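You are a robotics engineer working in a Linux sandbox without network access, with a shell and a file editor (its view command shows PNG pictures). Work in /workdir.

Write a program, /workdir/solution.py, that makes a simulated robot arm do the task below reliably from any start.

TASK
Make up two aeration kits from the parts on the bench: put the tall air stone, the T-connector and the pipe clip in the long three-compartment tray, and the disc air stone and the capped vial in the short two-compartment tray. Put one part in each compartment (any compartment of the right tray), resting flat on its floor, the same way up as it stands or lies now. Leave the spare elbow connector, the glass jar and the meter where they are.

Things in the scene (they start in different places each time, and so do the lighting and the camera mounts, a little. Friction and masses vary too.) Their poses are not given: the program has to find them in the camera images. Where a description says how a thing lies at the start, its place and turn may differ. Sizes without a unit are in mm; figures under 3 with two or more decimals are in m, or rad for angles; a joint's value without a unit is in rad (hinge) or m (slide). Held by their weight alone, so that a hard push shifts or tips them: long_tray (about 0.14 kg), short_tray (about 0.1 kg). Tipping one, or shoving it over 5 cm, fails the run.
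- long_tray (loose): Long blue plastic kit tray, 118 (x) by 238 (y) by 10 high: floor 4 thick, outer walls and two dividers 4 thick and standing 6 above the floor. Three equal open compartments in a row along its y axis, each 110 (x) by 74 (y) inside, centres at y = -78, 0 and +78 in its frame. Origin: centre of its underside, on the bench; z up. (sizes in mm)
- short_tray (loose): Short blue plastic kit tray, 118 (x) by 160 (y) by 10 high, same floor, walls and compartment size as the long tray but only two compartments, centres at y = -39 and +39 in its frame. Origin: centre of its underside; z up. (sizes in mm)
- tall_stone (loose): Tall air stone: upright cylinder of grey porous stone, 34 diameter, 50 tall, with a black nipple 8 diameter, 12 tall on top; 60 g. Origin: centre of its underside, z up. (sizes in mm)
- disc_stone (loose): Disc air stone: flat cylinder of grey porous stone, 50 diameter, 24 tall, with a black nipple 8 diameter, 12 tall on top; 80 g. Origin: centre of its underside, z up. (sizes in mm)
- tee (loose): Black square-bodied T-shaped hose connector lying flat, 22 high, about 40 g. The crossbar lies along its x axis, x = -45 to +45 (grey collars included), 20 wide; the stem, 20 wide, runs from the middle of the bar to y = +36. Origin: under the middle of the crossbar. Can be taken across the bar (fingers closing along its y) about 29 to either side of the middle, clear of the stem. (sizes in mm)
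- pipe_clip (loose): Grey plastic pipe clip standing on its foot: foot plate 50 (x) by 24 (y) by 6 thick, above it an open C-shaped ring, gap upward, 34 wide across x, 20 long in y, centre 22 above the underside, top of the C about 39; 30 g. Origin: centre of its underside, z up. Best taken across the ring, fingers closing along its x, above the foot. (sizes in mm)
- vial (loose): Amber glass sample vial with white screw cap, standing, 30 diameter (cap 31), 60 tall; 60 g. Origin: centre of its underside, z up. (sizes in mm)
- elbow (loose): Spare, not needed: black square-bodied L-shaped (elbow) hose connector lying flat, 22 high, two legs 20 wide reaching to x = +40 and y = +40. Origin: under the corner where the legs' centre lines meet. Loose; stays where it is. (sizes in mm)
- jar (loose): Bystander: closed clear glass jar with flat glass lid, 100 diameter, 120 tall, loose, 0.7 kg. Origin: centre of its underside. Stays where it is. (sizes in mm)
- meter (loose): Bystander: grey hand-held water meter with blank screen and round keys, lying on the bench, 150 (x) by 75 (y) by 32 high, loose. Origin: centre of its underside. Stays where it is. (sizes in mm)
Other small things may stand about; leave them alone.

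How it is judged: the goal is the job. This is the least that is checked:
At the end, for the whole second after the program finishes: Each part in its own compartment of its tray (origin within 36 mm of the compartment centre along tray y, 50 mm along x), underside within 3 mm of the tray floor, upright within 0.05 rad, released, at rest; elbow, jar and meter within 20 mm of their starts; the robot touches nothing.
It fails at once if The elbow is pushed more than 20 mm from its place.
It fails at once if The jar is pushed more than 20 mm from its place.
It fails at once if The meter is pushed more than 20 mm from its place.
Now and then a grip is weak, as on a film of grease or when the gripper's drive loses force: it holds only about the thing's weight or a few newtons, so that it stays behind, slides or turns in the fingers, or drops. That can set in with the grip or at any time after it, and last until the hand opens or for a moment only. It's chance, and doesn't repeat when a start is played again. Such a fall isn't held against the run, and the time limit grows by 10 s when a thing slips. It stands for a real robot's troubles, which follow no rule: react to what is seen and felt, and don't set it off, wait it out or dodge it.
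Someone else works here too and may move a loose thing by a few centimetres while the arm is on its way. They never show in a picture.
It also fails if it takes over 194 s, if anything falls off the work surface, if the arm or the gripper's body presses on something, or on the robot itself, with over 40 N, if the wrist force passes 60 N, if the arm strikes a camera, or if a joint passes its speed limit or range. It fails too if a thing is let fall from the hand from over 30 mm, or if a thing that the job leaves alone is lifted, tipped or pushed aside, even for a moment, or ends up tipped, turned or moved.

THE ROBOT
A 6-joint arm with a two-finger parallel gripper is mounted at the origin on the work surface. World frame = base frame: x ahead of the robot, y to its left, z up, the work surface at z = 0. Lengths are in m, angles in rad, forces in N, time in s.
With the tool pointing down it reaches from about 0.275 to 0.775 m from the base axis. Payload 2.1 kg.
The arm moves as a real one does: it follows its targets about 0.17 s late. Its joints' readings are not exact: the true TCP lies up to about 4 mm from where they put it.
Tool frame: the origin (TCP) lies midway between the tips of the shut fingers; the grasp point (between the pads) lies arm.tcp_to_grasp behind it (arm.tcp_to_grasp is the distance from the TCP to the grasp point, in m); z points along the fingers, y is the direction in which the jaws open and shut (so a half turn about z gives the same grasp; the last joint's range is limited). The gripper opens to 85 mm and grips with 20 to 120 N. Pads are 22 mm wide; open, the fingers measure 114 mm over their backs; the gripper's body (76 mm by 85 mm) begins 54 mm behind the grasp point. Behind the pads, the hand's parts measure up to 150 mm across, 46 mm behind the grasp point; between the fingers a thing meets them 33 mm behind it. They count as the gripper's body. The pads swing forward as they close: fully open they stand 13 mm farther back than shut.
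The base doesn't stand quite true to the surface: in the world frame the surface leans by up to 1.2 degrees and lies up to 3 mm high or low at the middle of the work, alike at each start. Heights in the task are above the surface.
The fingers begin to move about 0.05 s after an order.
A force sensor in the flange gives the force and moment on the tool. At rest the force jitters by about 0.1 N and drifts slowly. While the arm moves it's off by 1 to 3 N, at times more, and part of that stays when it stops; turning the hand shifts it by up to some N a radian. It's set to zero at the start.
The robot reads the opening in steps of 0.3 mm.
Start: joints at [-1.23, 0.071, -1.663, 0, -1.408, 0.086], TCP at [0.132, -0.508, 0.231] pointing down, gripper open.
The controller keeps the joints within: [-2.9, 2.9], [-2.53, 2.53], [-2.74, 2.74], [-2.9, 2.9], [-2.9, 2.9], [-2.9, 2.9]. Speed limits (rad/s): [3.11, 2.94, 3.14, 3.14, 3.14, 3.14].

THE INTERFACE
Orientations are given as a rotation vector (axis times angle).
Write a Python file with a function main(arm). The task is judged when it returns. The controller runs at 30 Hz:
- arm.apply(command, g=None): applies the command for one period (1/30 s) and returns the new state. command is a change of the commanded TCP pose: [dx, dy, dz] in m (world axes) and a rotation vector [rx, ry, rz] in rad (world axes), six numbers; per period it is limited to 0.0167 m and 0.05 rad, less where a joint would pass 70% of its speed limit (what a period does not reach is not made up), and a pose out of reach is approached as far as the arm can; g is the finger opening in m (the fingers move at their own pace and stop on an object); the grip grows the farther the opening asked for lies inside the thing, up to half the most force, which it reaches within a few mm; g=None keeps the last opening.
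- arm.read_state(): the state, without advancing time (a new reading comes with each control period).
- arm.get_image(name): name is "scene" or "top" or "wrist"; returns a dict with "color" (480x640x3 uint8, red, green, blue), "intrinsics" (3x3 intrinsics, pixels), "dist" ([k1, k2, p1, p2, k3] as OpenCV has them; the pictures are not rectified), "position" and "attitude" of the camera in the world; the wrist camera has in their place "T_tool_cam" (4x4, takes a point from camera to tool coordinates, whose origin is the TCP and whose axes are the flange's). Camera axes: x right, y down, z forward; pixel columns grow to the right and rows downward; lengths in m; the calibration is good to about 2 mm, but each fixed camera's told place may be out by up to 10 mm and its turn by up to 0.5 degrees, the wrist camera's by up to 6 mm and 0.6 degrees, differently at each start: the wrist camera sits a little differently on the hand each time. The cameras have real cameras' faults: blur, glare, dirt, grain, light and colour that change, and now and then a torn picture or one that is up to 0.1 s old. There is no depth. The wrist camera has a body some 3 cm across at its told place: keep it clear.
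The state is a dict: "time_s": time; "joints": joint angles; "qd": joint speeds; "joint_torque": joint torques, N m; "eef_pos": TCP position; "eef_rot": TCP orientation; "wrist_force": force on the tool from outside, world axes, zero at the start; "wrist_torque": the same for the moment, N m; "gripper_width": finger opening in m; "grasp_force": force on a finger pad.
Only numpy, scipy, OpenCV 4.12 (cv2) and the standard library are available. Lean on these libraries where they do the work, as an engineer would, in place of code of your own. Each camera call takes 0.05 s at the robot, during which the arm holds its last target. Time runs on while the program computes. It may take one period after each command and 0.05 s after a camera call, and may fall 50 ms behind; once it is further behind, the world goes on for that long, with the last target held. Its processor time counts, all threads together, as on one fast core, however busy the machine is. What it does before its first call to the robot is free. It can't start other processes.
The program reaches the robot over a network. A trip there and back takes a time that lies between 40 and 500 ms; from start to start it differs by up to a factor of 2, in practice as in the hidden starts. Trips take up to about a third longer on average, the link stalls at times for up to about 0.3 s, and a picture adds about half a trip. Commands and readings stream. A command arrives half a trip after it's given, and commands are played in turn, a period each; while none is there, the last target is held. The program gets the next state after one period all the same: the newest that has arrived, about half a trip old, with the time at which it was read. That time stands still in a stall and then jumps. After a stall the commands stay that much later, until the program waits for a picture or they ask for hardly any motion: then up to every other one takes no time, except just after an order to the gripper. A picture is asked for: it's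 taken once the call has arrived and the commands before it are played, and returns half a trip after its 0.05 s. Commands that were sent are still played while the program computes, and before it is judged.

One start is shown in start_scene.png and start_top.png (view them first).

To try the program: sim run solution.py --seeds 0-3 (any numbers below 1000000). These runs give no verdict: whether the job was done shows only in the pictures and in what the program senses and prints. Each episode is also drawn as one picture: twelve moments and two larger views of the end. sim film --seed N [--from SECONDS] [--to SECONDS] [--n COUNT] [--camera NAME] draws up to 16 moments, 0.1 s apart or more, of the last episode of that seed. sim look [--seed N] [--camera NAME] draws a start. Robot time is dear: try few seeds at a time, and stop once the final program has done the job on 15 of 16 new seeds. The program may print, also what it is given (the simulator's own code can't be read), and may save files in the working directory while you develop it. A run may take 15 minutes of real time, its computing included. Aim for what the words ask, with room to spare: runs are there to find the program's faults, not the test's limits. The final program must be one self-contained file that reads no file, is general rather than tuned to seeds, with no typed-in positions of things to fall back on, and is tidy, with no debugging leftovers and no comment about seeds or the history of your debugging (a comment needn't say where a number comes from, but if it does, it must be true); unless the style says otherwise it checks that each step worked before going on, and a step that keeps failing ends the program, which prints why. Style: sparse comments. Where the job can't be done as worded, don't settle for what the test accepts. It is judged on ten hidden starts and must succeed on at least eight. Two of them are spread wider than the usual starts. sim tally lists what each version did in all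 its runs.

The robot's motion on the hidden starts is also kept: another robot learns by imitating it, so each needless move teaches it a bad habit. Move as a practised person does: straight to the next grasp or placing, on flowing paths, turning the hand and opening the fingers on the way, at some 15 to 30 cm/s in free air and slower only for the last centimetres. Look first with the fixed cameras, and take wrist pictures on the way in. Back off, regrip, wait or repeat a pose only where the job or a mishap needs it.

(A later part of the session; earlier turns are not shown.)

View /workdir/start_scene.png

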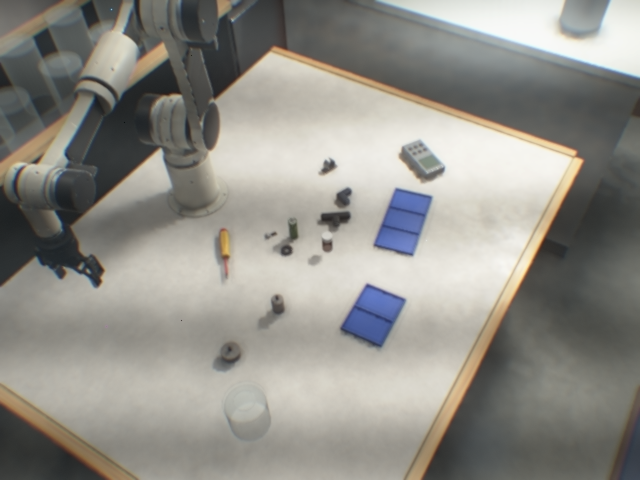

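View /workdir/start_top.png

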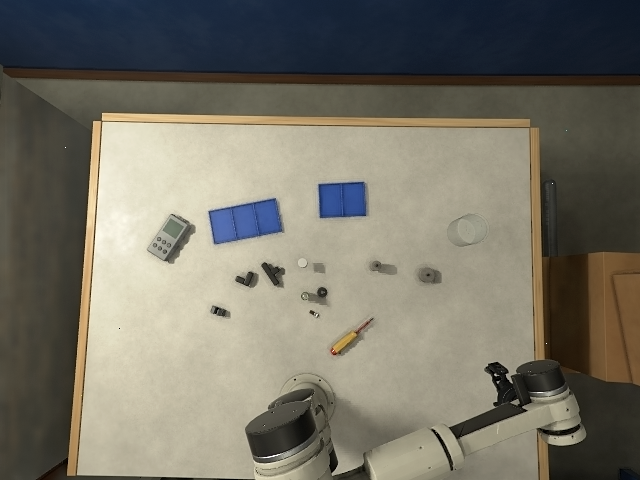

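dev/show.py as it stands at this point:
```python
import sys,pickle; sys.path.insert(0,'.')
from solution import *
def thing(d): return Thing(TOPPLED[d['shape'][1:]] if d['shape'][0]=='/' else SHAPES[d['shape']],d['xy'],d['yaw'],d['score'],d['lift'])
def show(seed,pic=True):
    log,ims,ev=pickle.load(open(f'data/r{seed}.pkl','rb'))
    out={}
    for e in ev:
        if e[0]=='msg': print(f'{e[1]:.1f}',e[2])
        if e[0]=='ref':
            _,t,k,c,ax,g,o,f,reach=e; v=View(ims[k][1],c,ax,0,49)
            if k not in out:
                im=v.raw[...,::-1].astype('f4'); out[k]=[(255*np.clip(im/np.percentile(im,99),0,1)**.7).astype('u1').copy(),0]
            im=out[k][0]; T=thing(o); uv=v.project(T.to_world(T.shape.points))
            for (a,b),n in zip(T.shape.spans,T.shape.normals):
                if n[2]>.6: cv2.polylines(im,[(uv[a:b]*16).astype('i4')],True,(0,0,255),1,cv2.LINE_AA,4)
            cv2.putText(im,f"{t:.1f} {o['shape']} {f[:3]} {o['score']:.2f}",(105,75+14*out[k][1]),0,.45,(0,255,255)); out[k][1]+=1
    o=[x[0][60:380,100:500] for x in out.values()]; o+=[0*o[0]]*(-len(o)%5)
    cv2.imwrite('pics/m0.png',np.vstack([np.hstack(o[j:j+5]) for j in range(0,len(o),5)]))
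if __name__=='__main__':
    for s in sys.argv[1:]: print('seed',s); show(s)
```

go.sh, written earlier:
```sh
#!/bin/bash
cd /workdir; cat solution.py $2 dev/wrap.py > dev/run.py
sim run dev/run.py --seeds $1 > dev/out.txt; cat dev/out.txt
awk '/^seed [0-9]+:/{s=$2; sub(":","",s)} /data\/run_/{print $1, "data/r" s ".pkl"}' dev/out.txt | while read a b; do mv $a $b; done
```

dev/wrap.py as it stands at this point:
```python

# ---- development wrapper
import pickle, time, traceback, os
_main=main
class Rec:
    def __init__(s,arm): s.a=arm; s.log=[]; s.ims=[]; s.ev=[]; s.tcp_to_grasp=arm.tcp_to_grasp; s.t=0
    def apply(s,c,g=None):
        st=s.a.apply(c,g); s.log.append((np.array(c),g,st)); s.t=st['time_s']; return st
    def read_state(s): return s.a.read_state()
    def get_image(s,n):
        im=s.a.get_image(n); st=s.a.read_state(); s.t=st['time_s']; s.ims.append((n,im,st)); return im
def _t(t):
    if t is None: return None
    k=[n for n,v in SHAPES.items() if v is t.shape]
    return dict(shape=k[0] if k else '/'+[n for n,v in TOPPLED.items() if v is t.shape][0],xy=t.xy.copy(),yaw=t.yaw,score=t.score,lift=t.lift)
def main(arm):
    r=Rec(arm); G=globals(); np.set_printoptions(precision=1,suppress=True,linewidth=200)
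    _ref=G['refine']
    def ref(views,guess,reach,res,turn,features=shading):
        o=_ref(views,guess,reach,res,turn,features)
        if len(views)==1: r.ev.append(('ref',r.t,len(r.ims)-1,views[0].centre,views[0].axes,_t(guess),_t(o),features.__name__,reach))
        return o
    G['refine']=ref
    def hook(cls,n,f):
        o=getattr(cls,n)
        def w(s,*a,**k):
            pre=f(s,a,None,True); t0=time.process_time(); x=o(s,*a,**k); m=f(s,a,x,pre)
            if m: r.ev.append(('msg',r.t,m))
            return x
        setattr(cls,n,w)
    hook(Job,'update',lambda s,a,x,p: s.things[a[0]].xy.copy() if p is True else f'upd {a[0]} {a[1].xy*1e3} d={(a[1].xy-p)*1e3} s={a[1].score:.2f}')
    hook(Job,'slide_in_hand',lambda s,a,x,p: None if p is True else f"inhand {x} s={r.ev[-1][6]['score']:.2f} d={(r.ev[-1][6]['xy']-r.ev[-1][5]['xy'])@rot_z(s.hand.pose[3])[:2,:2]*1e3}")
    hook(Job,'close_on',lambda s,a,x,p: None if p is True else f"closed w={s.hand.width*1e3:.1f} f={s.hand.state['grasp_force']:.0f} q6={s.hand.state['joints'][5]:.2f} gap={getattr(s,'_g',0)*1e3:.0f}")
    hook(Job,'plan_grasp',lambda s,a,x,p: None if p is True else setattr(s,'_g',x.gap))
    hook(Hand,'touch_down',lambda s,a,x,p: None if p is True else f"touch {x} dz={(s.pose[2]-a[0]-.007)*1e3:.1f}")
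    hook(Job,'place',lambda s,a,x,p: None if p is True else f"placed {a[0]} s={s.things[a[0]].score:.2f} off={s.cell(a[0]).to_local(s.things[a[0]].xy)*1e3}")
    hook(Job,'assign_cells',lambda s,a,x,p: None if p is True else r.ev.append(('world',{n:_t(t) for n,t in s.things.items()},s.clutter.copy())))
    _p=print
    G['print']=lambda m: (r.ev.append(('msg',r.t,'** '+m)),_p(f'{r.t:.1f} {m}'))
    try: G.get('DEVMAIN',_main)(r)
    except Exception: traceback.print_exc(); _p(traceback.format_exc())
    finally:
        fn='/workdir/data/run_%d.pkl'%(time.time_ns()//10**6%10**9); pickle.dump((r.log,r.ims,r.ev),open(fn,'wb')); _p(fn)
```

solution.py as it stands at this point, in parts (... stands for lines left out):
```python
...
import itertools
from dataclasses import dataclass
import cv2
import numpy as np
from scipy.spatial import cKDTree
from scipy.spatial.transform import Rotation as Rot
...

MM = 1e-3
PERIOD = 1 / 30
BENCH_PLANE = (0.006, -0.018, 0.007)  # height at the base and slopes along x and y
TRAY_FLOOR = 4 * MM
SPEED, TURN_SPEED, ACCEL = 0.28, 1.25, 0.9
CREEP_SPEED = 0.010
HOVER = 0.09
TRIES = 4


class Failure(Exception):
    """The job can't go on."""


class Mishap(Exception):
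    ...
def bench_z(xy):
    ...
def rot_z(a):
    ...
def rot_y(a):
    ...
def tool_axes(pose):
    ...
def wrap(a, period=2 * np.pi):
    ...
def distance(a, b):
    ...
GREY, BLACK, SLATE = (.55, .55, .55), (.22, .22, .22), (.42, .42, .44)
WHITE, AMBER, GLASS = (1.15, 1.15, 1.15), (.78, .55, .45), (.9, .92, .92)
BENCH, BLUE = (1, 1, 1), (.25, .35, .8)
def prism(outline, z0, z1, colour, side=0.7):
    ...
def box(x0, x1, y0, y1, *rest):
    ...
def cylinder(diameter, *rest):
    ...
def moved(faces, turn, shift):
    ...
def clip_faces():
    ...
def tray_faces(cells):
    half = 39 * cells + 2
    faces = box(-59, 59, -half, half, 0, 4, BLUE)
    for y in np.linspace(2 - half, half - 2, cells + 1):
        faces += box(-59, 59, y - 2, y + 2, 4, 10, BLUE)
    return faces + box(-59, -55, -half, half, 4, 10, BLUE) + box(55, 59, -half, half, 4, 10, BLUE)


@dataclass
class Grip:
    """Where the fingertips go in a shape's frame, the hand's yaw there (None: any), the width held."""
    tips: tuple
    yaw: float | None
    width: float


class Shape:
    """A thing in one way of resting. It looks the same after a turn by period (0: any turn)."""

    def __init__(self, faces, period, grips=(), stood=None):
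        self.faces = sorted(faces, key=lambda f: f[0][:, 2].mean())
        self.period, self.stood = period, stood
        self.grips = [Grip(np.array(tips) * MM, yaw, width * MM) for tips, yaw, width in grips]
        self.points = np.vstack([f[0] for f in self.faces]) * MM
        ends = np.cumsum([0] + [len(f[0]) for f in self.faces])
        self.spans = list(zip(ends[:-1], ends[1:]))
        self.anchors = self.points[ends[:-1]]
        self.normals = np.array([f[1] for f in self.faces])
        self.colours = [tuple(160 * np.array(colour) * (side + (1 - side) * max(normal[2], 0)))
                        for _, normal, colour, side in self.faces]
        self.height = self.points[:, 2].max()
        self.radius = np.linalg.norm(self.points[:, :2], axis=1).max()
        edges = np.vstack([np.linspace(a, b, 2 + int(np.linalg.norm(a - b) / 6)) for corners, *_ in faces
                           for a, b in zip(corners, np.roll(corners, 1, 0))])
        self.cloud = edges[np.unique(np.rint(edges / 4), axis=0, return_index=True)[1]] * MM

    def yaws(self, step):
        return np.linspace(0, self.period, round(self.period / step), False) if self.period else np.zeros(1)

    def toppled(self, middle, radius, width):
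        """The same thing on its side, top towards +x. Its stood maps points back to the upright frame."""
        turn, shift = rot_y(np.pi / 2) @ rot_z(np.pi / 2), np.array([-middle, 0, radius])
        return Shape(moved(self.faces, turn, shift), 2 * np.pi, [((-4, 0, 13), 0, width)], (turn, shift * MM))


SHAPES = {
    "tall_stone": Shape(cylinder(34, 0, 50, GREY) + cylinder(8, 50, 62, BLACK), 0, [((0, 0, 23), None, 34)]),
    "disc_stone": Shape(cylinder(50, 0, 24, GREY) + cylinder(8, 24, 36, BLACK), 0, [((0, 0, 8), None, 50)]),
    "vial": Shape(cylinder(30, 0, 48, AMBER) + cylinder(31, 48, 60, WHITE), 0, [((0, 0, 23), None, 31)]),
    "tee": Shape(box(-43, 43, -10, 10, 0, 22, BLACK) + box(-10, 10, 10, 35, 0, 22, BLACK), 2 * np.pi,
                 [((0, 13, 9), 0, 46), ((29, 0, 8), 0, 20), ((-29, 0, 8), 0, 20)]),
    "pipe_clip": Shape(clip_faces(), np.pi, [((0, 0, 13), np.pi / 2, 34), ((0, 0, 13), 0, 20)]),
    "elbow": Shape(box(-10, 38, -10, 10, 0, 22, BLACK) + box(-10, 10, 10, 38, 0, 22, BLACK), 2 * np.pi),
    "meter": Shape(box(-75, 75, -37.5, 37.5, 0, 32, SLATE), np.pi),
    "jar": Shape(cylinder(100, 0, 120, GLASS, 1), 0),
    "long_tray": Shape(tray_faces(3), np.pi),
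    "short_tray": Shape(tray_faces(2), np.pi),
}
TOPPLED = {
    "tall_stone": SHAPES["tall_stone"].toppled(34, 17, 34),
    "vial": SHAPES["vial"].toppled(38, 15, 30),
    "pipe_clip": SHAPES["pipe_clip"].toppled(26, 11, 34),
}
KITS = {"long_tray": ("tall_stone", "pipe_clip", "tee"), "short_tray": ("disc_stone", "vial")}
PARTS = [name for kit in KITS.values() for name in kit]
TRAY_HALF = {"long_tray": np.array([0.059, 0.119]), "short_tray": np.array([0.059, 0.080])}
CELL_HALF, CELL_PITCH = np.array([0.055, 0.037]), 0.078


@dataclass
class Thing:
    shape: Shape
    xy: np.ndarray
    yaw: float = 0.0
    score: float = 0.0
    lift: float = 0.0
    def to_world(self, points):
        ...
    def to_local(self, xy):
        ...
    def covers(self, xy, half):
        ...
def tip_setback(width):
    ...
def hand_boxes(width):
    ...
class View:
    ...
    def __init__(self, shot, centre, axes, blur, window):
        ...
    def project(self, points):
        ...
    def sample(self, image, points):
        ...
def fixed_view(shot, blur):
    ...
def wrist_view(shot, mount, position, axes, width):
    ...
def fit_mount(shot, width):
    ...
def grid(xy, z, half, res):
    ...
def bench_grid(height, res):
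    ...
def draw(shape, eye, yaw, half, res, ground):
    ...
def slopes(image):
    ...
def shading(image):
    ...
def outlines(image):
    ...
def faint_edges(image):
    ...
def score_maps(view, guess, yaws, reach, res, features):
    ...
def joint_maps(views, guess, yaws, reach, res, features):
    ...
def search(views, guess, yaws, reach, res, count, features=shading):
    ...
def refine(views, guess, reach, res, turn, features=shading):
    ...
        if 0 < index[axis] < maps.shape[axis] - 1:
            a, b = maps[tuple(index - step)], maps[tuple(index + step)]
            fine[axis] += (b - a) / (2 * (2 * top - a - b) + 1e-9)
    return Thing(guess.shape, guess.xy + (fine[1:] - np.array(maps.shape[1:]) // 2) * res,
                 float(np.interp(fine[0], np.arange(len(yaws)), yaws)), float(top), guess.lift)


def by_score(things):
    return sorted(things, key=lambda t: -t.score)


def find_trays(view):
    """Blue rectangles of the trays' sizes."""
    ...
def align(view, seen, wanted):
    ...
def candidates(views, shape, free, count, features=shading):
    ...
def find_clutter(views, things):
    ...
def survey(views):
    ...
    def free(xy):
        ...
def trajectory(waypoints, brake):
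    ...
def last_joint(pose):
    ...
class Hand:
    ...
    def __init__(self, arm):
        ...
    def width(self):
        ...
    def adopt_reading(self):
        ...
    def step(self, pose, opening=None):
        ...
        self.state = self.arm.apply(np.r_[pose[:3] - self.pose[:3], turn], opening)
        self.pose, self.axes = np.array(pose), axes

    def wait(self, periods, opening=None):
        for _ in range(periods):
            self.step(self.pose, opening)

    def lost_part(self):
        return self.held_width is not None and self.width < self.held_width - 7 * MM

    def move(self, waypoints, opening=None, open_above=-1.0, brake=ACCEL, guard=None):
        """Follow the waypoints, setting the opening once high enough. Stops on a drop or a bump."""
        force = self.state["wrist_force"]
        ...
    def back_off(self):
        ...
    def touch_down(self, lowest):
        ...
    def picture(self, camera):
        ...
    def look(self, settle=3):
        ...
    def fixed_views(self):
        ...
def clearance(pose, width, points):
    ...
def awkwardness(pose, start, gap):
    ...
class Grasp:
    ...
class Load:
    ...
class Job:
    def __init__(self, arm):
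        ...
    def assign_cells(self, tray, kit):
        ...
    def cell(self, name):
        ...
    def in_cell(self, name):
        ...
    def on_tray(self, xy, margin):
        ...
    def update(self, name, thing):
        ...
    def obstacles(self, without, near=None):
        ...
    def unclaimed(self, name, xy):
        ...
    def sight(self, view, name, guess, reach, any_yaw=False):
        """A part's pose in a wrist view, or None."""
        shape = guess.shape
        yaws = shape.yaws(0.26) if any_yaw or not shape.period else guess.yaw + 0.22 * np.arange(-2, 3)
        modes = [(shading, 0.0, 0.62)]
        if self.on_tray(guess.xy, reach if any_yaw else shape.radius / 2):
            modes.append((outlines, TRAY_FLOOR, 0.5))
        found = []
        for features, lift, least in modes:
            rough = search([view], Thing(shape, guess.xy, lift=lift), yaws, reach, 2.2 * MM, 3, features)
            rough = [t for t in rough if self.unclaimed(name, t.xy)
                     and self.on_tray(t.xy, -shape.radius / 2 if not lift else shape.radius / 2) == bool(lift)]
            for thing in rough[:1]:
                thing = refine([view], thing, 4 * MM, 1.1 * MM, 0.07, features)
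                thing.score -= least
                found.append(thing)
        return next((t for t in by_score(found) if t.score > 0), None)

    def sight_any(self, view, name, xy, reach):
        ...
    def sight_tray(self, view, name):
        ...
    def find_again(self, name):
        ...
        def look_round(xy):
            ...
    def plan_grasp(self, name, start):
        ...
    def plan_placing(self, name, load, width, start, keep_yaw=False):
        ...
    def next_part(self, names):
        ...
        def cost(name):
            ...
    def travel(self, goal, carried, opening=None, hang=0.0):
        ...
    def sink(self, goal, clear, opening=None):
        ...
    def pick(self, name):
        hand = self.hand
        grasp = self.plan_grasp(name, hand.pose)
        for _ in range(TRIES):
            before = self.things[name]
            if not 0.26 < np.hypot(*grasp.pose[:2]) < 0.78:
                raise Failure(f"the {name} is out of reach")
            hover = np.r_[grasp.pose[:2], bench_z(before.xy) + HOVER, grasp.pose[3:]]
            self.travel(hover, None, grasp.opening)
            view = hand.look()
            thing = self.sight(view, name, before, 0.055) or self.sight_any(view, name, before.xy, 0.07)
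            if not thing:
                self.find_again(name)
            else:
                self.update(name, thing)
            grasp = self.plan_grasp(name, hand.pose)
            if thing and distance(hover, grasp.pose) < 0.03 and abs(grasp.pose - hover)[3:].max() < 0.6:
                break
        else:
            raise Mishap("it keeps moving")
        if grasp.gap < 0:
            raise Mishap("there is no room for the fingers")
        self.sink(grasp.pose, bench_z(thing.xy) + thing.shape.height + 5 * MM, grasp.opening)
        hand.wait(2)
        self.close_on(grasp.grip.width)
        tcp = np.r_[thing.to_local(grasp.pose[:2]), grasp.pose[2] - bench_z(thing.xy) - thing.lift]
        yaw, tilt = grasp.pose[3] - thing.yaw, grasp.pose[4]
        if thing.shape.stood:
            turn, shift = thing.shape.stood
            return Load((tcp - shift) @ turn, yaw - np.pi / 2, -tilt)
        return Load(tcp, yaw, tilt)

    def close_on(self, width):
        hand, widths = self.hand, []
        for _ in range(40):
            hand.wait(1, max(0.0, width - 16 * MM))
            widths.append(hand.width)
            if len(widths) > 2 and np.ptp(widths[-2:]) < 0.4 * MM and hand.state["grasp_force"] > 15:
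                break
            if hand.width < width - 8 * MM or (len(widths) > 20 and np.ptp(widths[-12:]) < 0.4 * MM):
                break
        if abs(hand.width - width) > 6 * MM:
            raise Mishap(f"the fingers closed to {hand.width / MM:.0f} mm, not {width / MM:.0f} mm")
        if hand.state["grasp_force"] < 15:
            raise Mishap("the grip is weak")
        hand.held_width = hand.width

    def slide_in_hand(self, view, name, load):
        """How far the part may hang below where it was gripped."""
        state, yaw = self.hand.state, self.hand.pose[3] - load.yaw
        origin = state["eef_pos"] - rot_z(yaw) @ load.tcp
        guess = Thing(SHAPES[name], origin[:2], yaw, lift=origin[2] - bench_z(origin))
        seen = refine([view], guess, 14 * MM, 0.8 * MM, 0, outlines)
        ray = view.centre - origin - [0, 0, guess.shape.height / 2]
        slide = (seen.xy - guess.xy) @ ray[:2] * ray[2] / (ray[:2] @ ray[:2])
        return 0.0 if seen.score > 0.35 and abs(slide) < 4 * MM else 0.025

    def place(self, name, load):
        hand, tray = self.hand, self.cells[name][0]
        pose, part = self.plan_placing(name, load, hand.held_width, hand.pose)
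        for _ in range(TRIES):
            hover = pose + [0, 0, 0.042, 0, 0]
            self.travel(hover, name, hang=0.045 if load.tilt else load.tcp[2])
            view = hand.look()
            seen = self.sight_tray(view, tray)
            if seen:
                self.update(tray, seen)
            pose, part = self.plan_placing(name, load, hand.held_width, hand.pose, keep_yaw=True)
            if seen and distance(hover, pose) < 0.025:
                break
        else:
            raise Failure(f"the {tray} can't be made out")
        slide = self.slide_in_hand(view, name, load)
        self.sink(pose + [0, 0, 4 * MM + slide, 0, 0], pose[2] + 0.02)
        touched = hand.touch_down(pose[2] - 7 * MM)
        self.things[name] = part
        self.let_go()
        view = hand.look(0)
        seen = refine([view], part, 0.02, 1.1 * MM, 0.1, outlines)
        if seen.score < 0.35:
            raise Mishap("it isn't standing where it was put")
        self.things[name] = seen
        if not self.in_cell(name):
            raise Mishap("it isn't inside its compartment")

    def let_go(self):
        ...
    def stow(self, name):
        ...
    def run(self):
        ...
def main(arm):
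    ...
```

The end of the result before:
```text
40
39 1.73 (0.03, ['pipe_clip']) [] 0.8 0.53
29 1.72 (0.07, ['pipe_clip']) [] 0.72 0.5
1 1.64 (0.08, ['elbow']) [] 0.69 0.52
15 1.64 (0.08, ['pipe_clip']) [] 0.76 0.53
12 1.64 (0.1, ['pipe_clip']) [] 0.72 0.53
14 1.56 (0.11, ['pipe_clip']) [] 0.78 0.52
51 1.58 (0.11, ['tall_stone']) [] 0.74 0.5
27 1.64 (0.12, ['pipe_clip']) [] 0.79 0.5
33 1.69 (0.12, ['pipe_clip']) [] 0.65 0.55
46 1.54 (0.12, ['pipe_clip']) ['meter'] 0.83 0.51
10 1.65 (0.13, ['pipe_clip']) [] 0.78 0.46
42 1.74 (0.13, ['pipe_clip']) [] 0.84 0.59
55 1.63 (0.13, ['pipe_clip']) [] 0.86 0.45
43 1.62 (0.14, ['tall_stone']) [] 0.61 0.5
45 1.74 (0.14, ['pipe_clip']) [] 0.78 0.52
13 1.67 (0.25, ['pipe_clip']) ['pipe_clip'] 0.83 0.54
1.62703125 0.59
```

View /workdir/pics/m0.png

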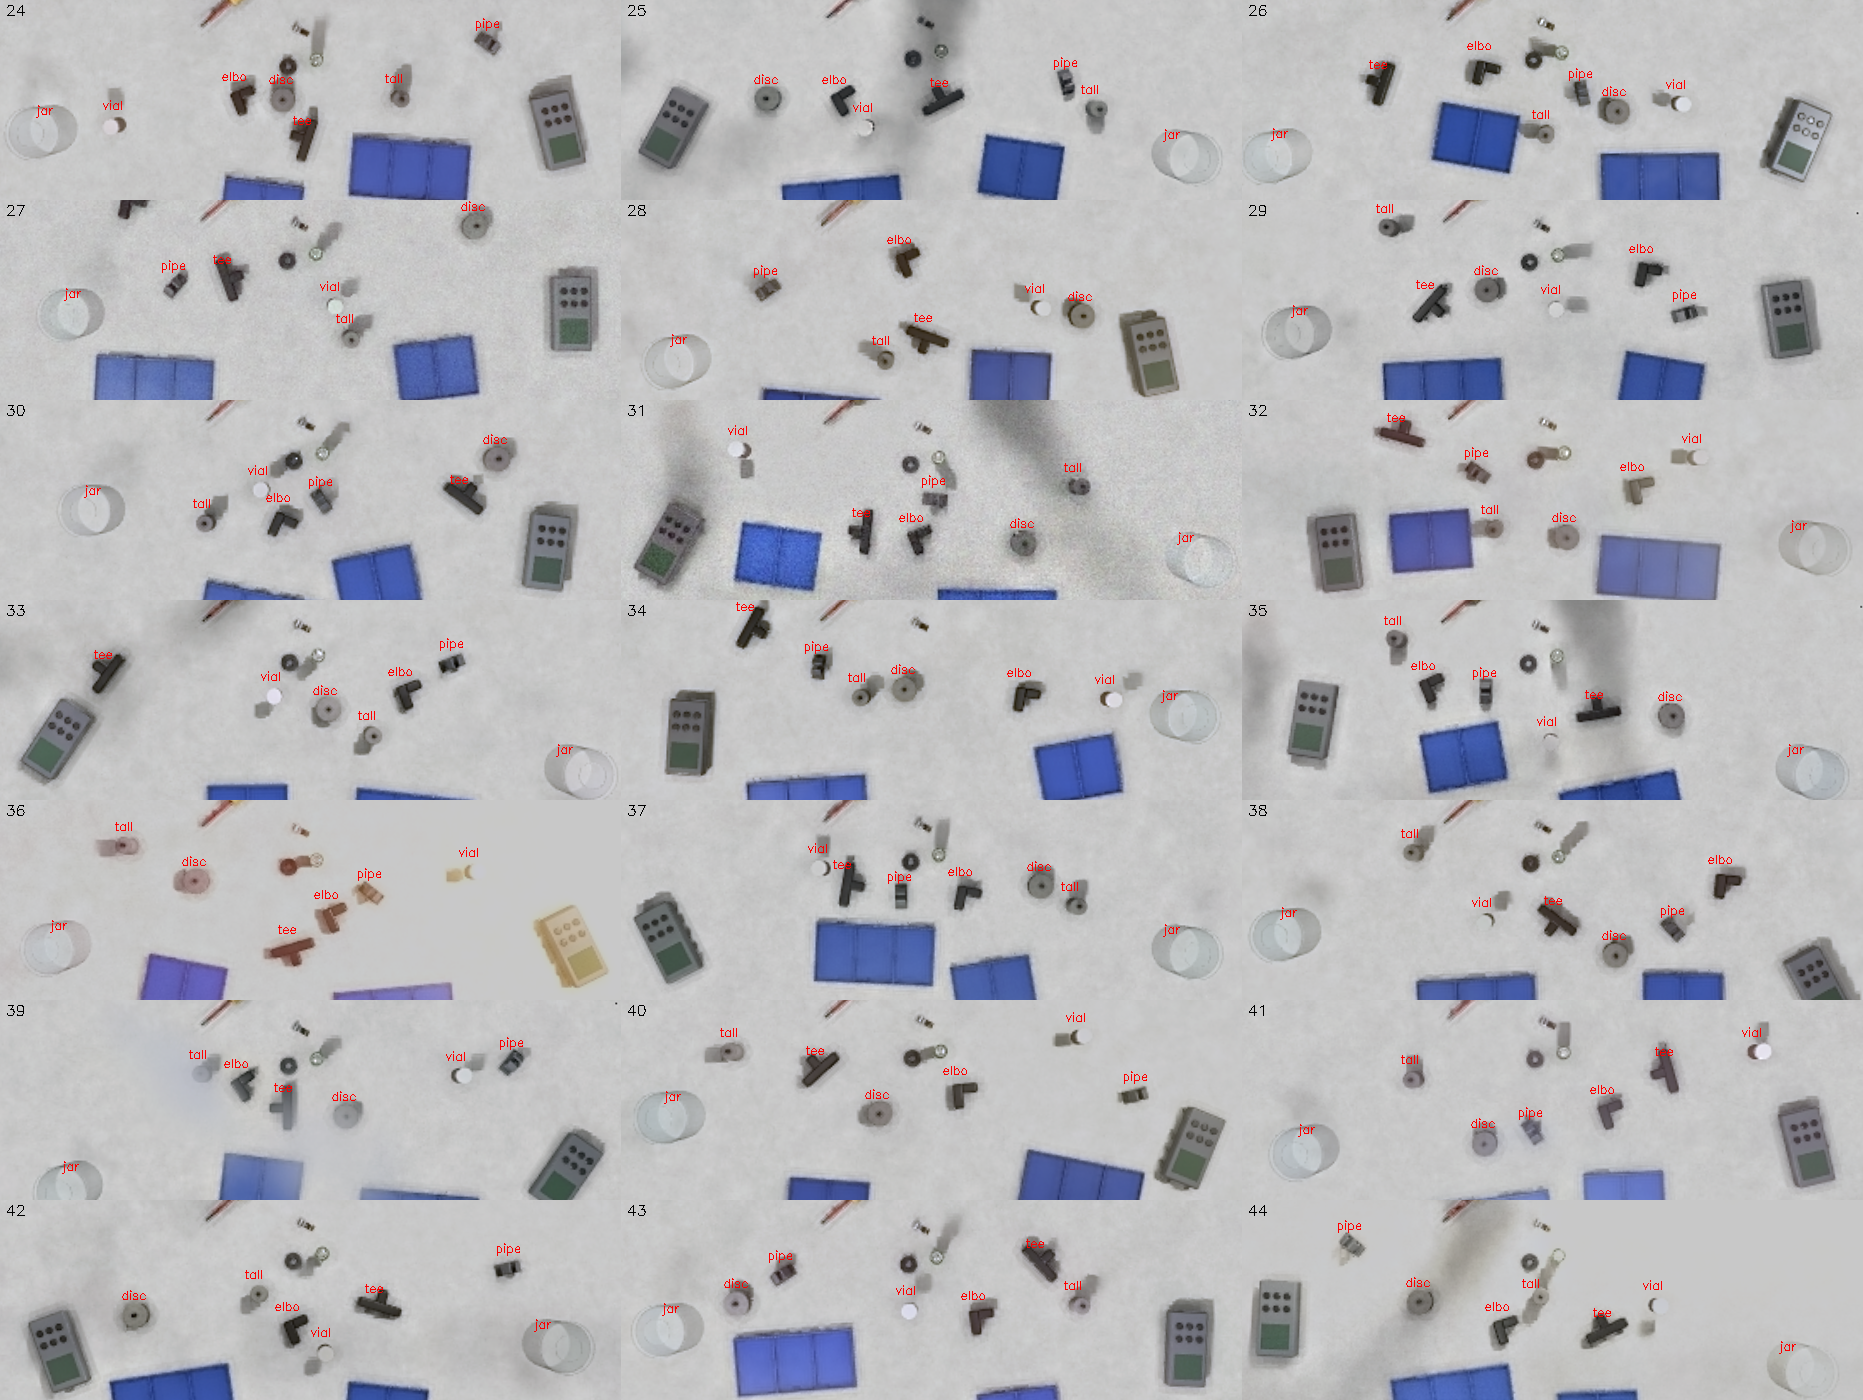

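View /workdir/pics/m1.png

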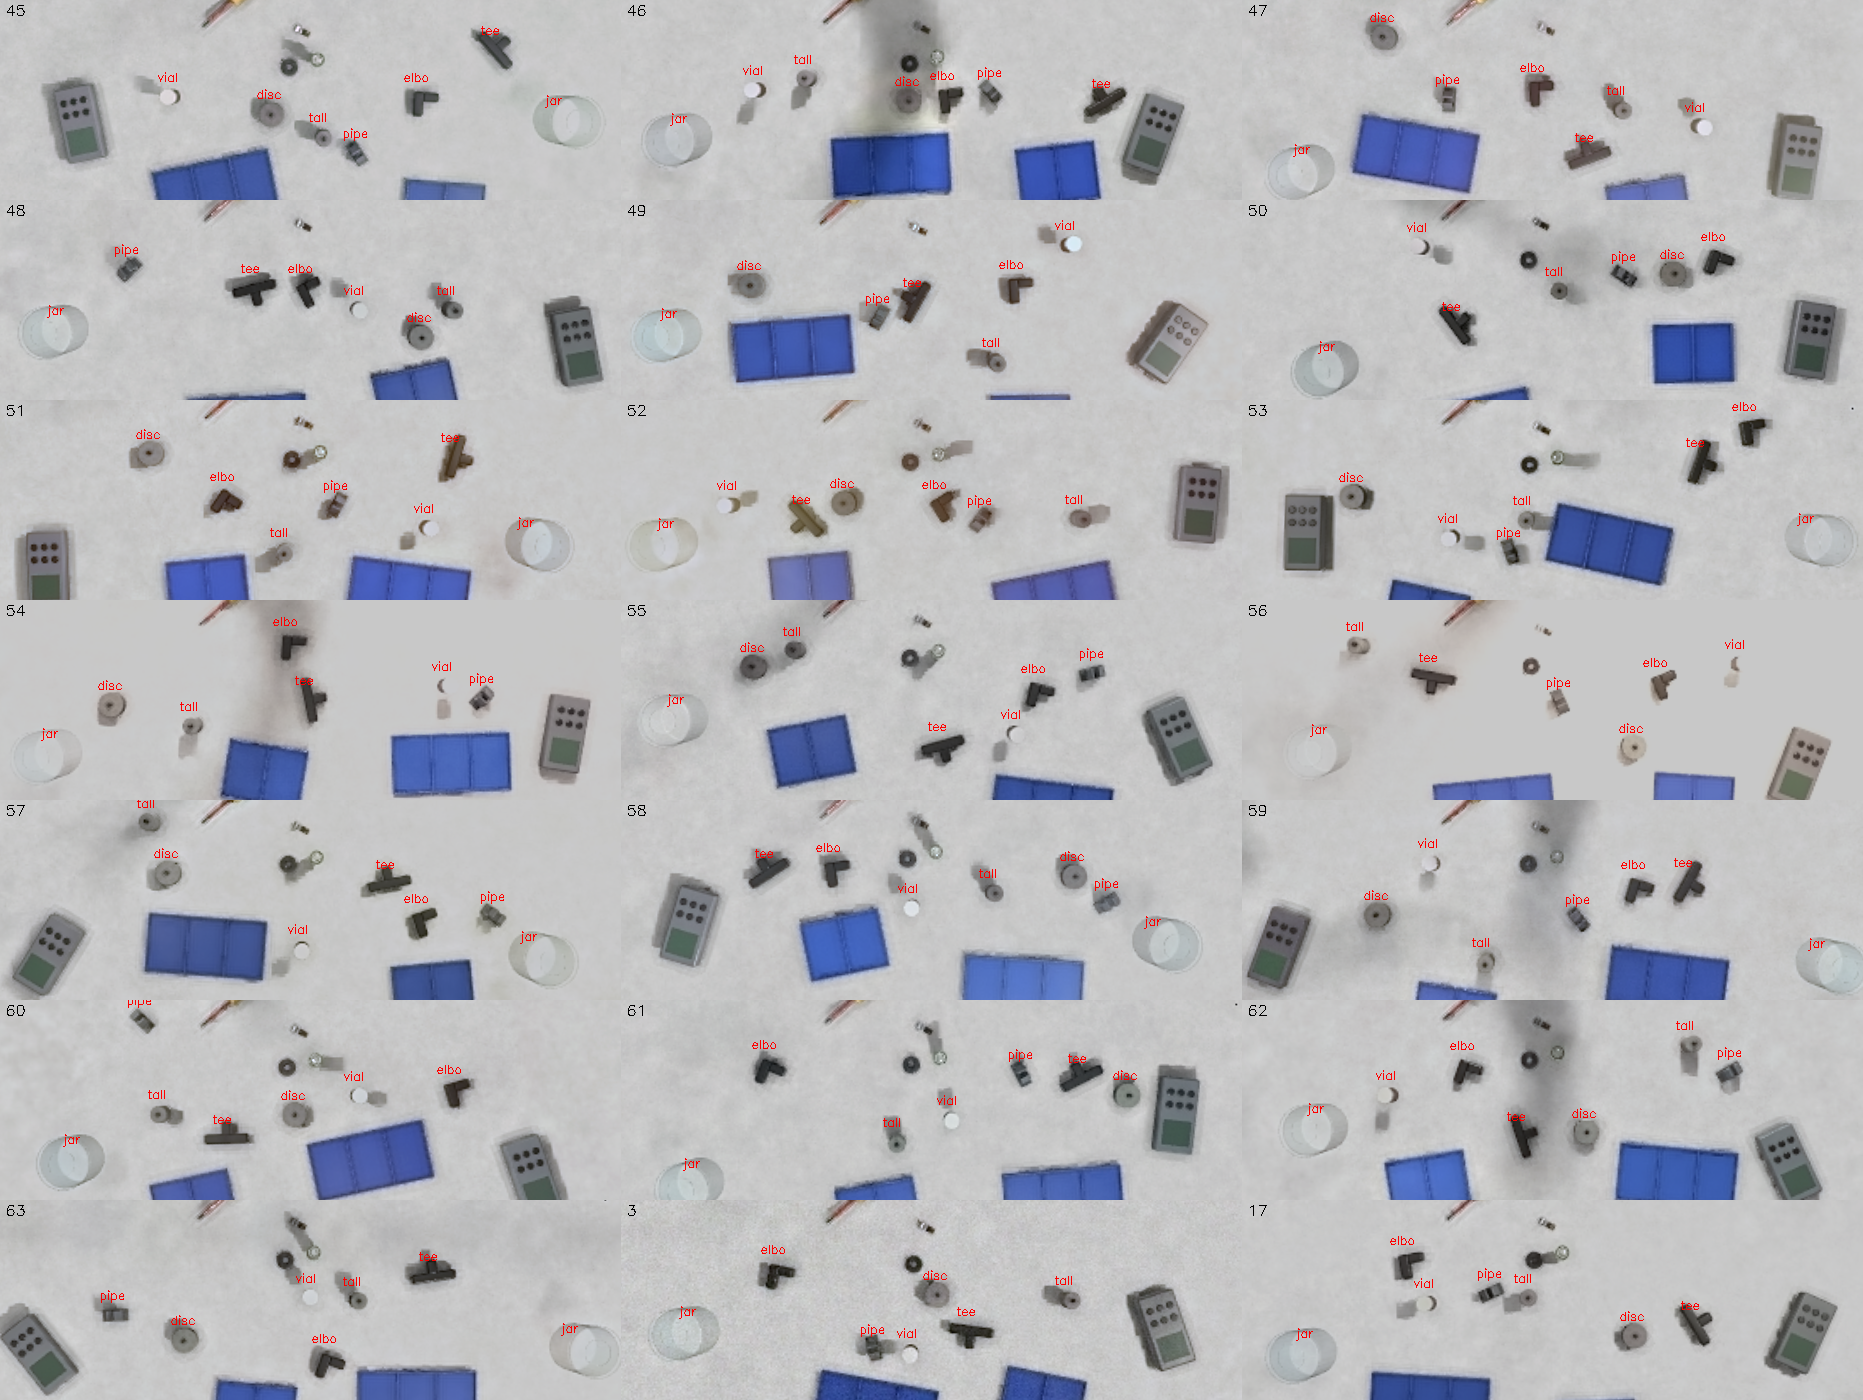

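```bash
cd /workdir; python - <<'E'
s=open('solution.py').read()
s=s.replace('''box(-43, 43, -10, 10, 0, 22, BLACK) + box(-10, 10, 10, 35, 0, 22, BLACK)''','''box(-42, 42, -10, 10, 0, 22, BLACK) + box(-10, 10, 10, 34, 0, 22, BLACK)''').replace("((0, 13, 9), 0, 46)","((0, 12, 9), 0, 44)")
a=s.index("    def close_on");b=s.index("    def place(")
s=s[:a]+'''    def close_on(self, width):
        """Grip, anew if the grip feels weak. Returns a view of the part in the fingers."""
        hand = self.hand
        for _ in range(TRIES):
            hand.wait(6, max(0.0, width - 16 * MM))
            view = hand.look(0)
            if hand.state["grasp_force"] < FIRM:
                hand.settle_fingers()
                view = hand.look(0)
            if abs(hand.width - width) > 6 * MM:
                raise Mishap(f"the fingers closed to {hand.width / MM:.0f} mm, not {width / MM:.0f} mm")
            if hand.state["grasp_force"] >= FIRM:
                hand.held_width = hand.width
                return view
            self.let_go()
        raise Mishap("the grip stays weak")

    def slide_in_hand(self, view, name, load):
        """How far the part may hang below where it was gripped."""
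        state, yaw = self.hand.state, self.hand.pose[3] - load.yaw
        points = (SHAPES[name].points - load.tcp) @ rot_z(yaw).T + state["eef_pos"]
        shift, score = shift_between(load.view, view, SHAPES[name], view.project(points))
        per_metre = (view.project(points - [0, 0, MM]) - view.project(points)).mean(0) / MM
        slide = shift @ per_metre / (per_metre @ per_metre)
        self.dbg = (shift, score, slide)
        if score < 0.4 or abs(slide) > 0.008:
            return 0.03
        return max(0.0, 1.5 * slide)

'''+s[b:]
s=s.replace('''def by_score(''','''def shift_between(before, after, shape, corners):
    """How far a thing drawn at corners has moved between two views, in pixels, and the match's score."""
    reach = 14
    mask = np.zeros_like(after.valid)
    for a, b in shape.spans:
        cv2.fillConvexPoly(mask, np.rint(corners[a:b]).astype("i4"), 1)
    x, y, w, h = cv2.boundingRect(corners)
    window = np.s_[y - reach - 4:y + h + reach + 4, x - reach - 4:x + w + reach + 4]
    inner = np.s_[reach:-reach, reach:-reach]
    valid = cv2.erode(after.valid[window], np.ones((3, 3), "u1"))
    mask = (cv2.dilate(mask[window], np.ones((7, 7), "u1")) * valid)[inner]
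    old, new = (outlines(cv2.GaussianBlur(v.image[window], (0, 0), 1.2)) * valid[..., None] for v in (before, after))
    old = old[inner] * mask[..., None]
    energy = np.maximum(cv2.matchTemplate((new * new).sum(2), mask, cv2.TM_CCORR), 1e-6)
    _, score, _, best = cv2.minMaxLoc(cv2.matchTemplate(new, old, cv2.TM_CCORR) / np.sqrt(energy * np.vdot(old, old)))
    return np.array(best) - reach, score


def by_score(''')
s=s.replace("HOVER = 0.09\n","HOVER = 0.09\nFIRM = 25  # N on a pad\n")
s=s.replace('''    def lost_part(self):''','''    def settle_fingers(self):
        readings = {}
        for _ in range(45):
            readings[self.state["time_s"]] = self.width
            if len(readings) > 3 and np.ptp(list(readings.values())[-4:]) < 0.4 * MM:
                return
            if self.state["grasp_force"] >= FIRM:
                return
            self.wait(1)

    def lost_part(self):''')
s=s.replace('''        self.close_on(grasp.grip.width)''','''        view = self.close_on(grasp.grip.width)''').replace("yaw - np.pi / 2, -tilt)","yaw - np.pi / 2, -tilt, view)").replace("Load(tcp, yaw, tilt)","Load(tcp, yaw, tilt, view)")
s=s.replace('''    yaw: float
    tilt: float
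''','''    yaw: float
    tilt: float
    view: View
''').replace("if seen.score < 0.35:","if seen.score < 0.2:")
s=s.replace("(shading, 0.0, 0.62)","(shading, 0.0, 0.55)")
open('solution.py','w').write(s)
s=open('dev/wrap.py').read()
a=s.index("    hook(Job,'slide_in");b=s.index("    hook(Job,'close_on'")
s=s[:a]+'''    hook(Job,'slide_in_hand',lambda s,a,x,p: None if p is True else f"inhand {x:.4f} {s.dbg[0]} s={s.dbg[1]:.2f} slide={s.dbg[2]*1e3:.1f}")\n'''+s[b:]
s=s.replace("traceback.print_exc(); ","")
s=s.replace("    _p=print","""    hook(Hand,'look',lambda s,a,x,p: None if p is True else r.ev.append(('view',len(r.ims)-1,s.mount.copy(),s.state)))
    _p=print""")
open('dev/wrap.py','w').write(s)
E
dev/go.sh 2-5; python dev/show.py 2 3 4 5 | awk '/upd [a-z]*_tray/{printf " | tray %s",substr($0,index($0,"d="));next} /upd|seed|\*\*/{printf "\n%s",$0;next}{$1="";printf " |%s",$0}'
```

```text
seed 2: ran (40.28 s, 1.31 s of it while the program computed)
  peaks (forces smoothed over 0.04 s; joint_speed as a share of its limit): {'wrist_N': 20.75, 'joint_speed': 0.5}; upsets: ['tall_stone was moved 19 mm at 28.0 s']
  printed:
    38.9 Both kits are made up.
    /workdir/data/run_216183894.pkl
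seed 3: ran (41.73 s, 1.67 s of it while the program computed)
  peaks (forces smoothed over 0.04 s; joint_speed as a share of its limit): {'wrist_N': 19.91, 'joint_speed': 0.33}; upsets: ['tall_stone was moved 25 mm at 6.4 s']
  printed:
    40.3 Both kits are made up.
    /workdir/data/run_216183508.pkl
seed 4: ran (39.63 s, 1.45 s of it while the program computed)
  peaks (forces smoothed over 0.04 s; joint_speed as a share of its limit): {'wrist_N': 19.57, 'joint_speed': 0.42}
  printed:
    38.1 Both kits are made up.
    /workdir/data/run_216165884.pkl
seed 5: ran (40.13 s, 1.56 s of it while the program computed)
  peaks (forces smoothed over 0.04 s; joint_speed as a share of its limit): {'wrist_N': 27.02, 'joint_speed': 0.47}
  printed:
    38.7 Both kits are made up.
    /workdir/data/run_216166157.pkl
seed 2 drawn, picture: /workdir/pics/film_72_2.png
seed 3 drawn, picture: /workdir/pics/film_72_3.png
seed 4 drawn, picture: /workdir/pics/film_72_4.png
seed 5 drawn, picture: /workdir/pics/film_72_5.png
4 run

seed 2
4.4 upd pipe_clip [ 531.7 -125.8] d=[-4.1 -9.8] s=0.12 | closed w=32.6 f=59 q6=1.18 gap=26 | tray d=[-2.2  0.6] s=0.59 | inhand 0.0000 [0 0] s=0.78 slide=0.0 | touch True dz=1.3 | placed pipe_clip s=0.36 off=[-0.3 0.8]
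10.3 upd vial [535.9 -51.4] d=[-2.1 -1. ] s=0.26 | closed w=29.6 f=58 q6=1.74 gap=39 | tray d=[ 1.4 -5.4] s=0.53 | inhand 0.0009 [3 0] s=0.94 slide=0.6 | touch True dz=0.8 | placed vial s=0.36 off=[-0.5 0.4]
16.4 upd tee [491.2  52.3] d=[ -2.4 -11. ] s=0.14 | closed w=41.1 f=58 q6=1.89 gap=46 | tray d=[-0.  -6.5] s=0.53 | inhand 0.0300 [1 0] s=0.38 slide=0.2 | touch True dz=7.9 | placed tee s=0.28 off=[ 13.1 -22.6]
25.4 upd disc_stone [423.9   0.9] d=[ 4.6 17.1] s=0.14 | closed w=47.7 f=60 q6=0.28 gap=21 | tray d=[2.8 4.4] s=0.50 | inhand 0.0010 [3 0] s=0.67 slide=0.6 | touch False dz=-7.0 | placed disc_stone s=0.44 off=[0.7 1.4]
32.9 upd tall_stone [451.  253.4] d=[21.4  5.2] s=0.17 | closed w=32.2 f=58 q6=-0.59 gap=89 | tray d=[0.2 4.8] s=0.45 | inhand 0.0000 [-2 0] s=0.85 slide=-0.4 | touch True dz=1.7 | placed tall_stone s=0.42 off=[-0.3 0.9]
38.9 ** Both kits are made up.
seed 3
3.8 upd pipe_clip [ 395.6 -342.3] d=[0.8 3.5] s=0.11 | closed w=32.6 f=58 q6=0.40 gap=55 | tray d=[-1.9  0.5] s=0.52 | inhand 0.0000 [7 5] s=0.57 slide=-4.3 | touch False dz=-7.3 | placed pipe_clip s=0.31 off=[-3.7 1.8]
12.4 upd disc_stone [440.  221.5] d=[-1.4 -3.7] s=0.13 | closed w=47.7 f=59 q6=2.10 gap=72 | tray d=[1.1 2.6] s=0.60 | inhand 0.0014 [4 0] s=0.55 slide=0.9 | touch True dz=2.0 | placed disc_stone s=0.36 off=[-0.4 2.5]
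19.5 upd vial [ 495.5 -193.5] d=[-3.3  0.5] s=0.29 | closed w=29.6 f=58 q6=1.14 gap=24 | tray d=[-1.5 -3.4] s=0.51 | inhand 0.0010 [3 0] s=0.79 slide=0.6 | touch True dz=1.1 | placed vial s=0.26 off=[-0.7 1.4]
26.1 upd tee [503.7 -67.8] d=[1.2 1.7] s=0.10 | closed w=42.4 f=60 q6=-0.40 gap=76 | tray d=[ 0.7 -2.4] s=0.57 | inhand 0.0015 [-1 -1] s=0.75 slide=1.0 | touch True dz=4.3 | placed tee s=0.35 off=[ -0.3 -13.1]
34.7 upd tall_stone [488.8 127.1] d=[3.7 0.9] s=0.07 | closed w=32.2 f=58 q6=0.31 gap=104 | tray d=[2.1 6.9] s=0.57 | inhand 0.0000 [-1 0] s=0.52 slide=-0.2 | touch True dz=0.9 | placed tall_stone s=0.29 off=[-2.9 0.1]
40.3 ** Both kits are made up.
seed 4
3.9 upd disc_stone [ 446.  -388.1] d=[10.7 -6.8] s=0.17 | closed w=47.7 f=60 q6=0.68 gap=6 | tray d=[-2.3  1.2] s=0.44 | inhand 0.0000 [-5 1] s=0.47 slide=-2.4 | touch True dz=1.8 | placed disc_stone s=0.42 off=[-0.7 1.1]
11.6 upd vial [513.1 151. ] d=[-3.3 -0.5] s=0.23 | closed w=29.6 f=58 q6=1.78 gap=40 | tray d=[5.3 1.9] s=0.62 | inhand 0.0015 [4 0] s=0.88 slide=1.0 | touch True dz=1.1 | placed vial s=0.33 off=[ -0.3 -17.6]
17.4 upd pipe_clip [506.3  67. ] d=[ 4.6 -0.3] s=0.19 | closed w=32.6 f=58 q6=0.58 gap=55 | tray d=[ 5.2 -0.6] s=0.55 | inhand 0.0009 [2 0] s=0.76 slide=0.6 | touch True dz=1.5 | placed pipe_clip s=0.29 off=[0.2 0.1]
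23.7 upd tee [443.  -91.2] d=[7.6 0.3] s=0.02 | closed w=42.1 f=58 q6=-0.06 gap=16 | tray d=[-0.4 -3.3] s=0.54 | inhand 0.0015 [3 0] s=0.52 slide=1.0 | touch True dz=1.5 | placed tee s=0.27 off=[ 4.3 13.1]
31.7 upd tall_stone [370.6 376.9] d=[-13.8   3.1] s=0.06 | closed w=32.2 f=58 q6=1.06 gap=1000 | tray d=[1.3 6.1] s=0.54 | inhand 0.0000 [-1 1] s=0.79 slide=-1.3 | touch True dz=2.0 | placed tall_stone s=0.29 off=[0.5 0.3]
38.1 ** Both kits are made up.
seed 5
4.1 upd disc_stone [ 332.1 -292.9] d=[2.5 0.5] s=0.12 | closed w=47.7 f=59 q6=0.70 gap=25 | tray d=[-2.7 -1.7] s=0.43 | inhand 0.0000 [-1 0] s=0.80 slide=-0.3 | touch True dz=1.6 | placed disc_stone s=0.37 off=[-0.6 1.5]
10.8 upd tee [429.6 -24.2] d=[0.9 3.3] s=0.04 | closed w=42.4 f=60 q6=2.44 gap=55 | tray d=[ 3.  -4.4] s=0.50 | inhand 0.0009 [2 0] s=0.70 slide=0.6 | touch True dz=2.0 | placed tee s=0.34 off=[ 6.7 -11.4]
18.3 upd tall_stone [406.4 170.5] d=[-3.9  1.2] s=0.05 | closed w=32.2 f=58 q6=0.58 gap=46 | tray d=[2.9 6.4] s=0.56 | inhand 0.0000 [1 1] s=0.88 slide=-0.9 | touch True dz=1.0 | placed tall_stone s=0.24 off=[20.6 -6.5]
24.8 upd vial [393.1 292.8] d=[-1.1 -2.4] s=0.10 | closed w=29.3 f=58 q6=0.91 gap=26 | tray d=[7.5 1. ] s=0.52 | inhand 0.0011 [3 0] s=0.76 slide=0.7 | touch True dz=1.5 | placed vial s=0.24 off=[2.5 0.5]
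32.8 upd pipe_clip [333.9 258.3] d=[3.1 4.4] s=0.03 | closed w=32.6 f=59 q6=-0.40 gap=1000 | tray d=[-2.4 -3.9] s=0.54 | inhand 0.0000 [-1 0] s=0.95 slide=-0.3 | touch True dz=1.4 | placed pipe_clip s=0.43 off=[-0.1 -0.2]
38.7 ** Both kits are made up.
```

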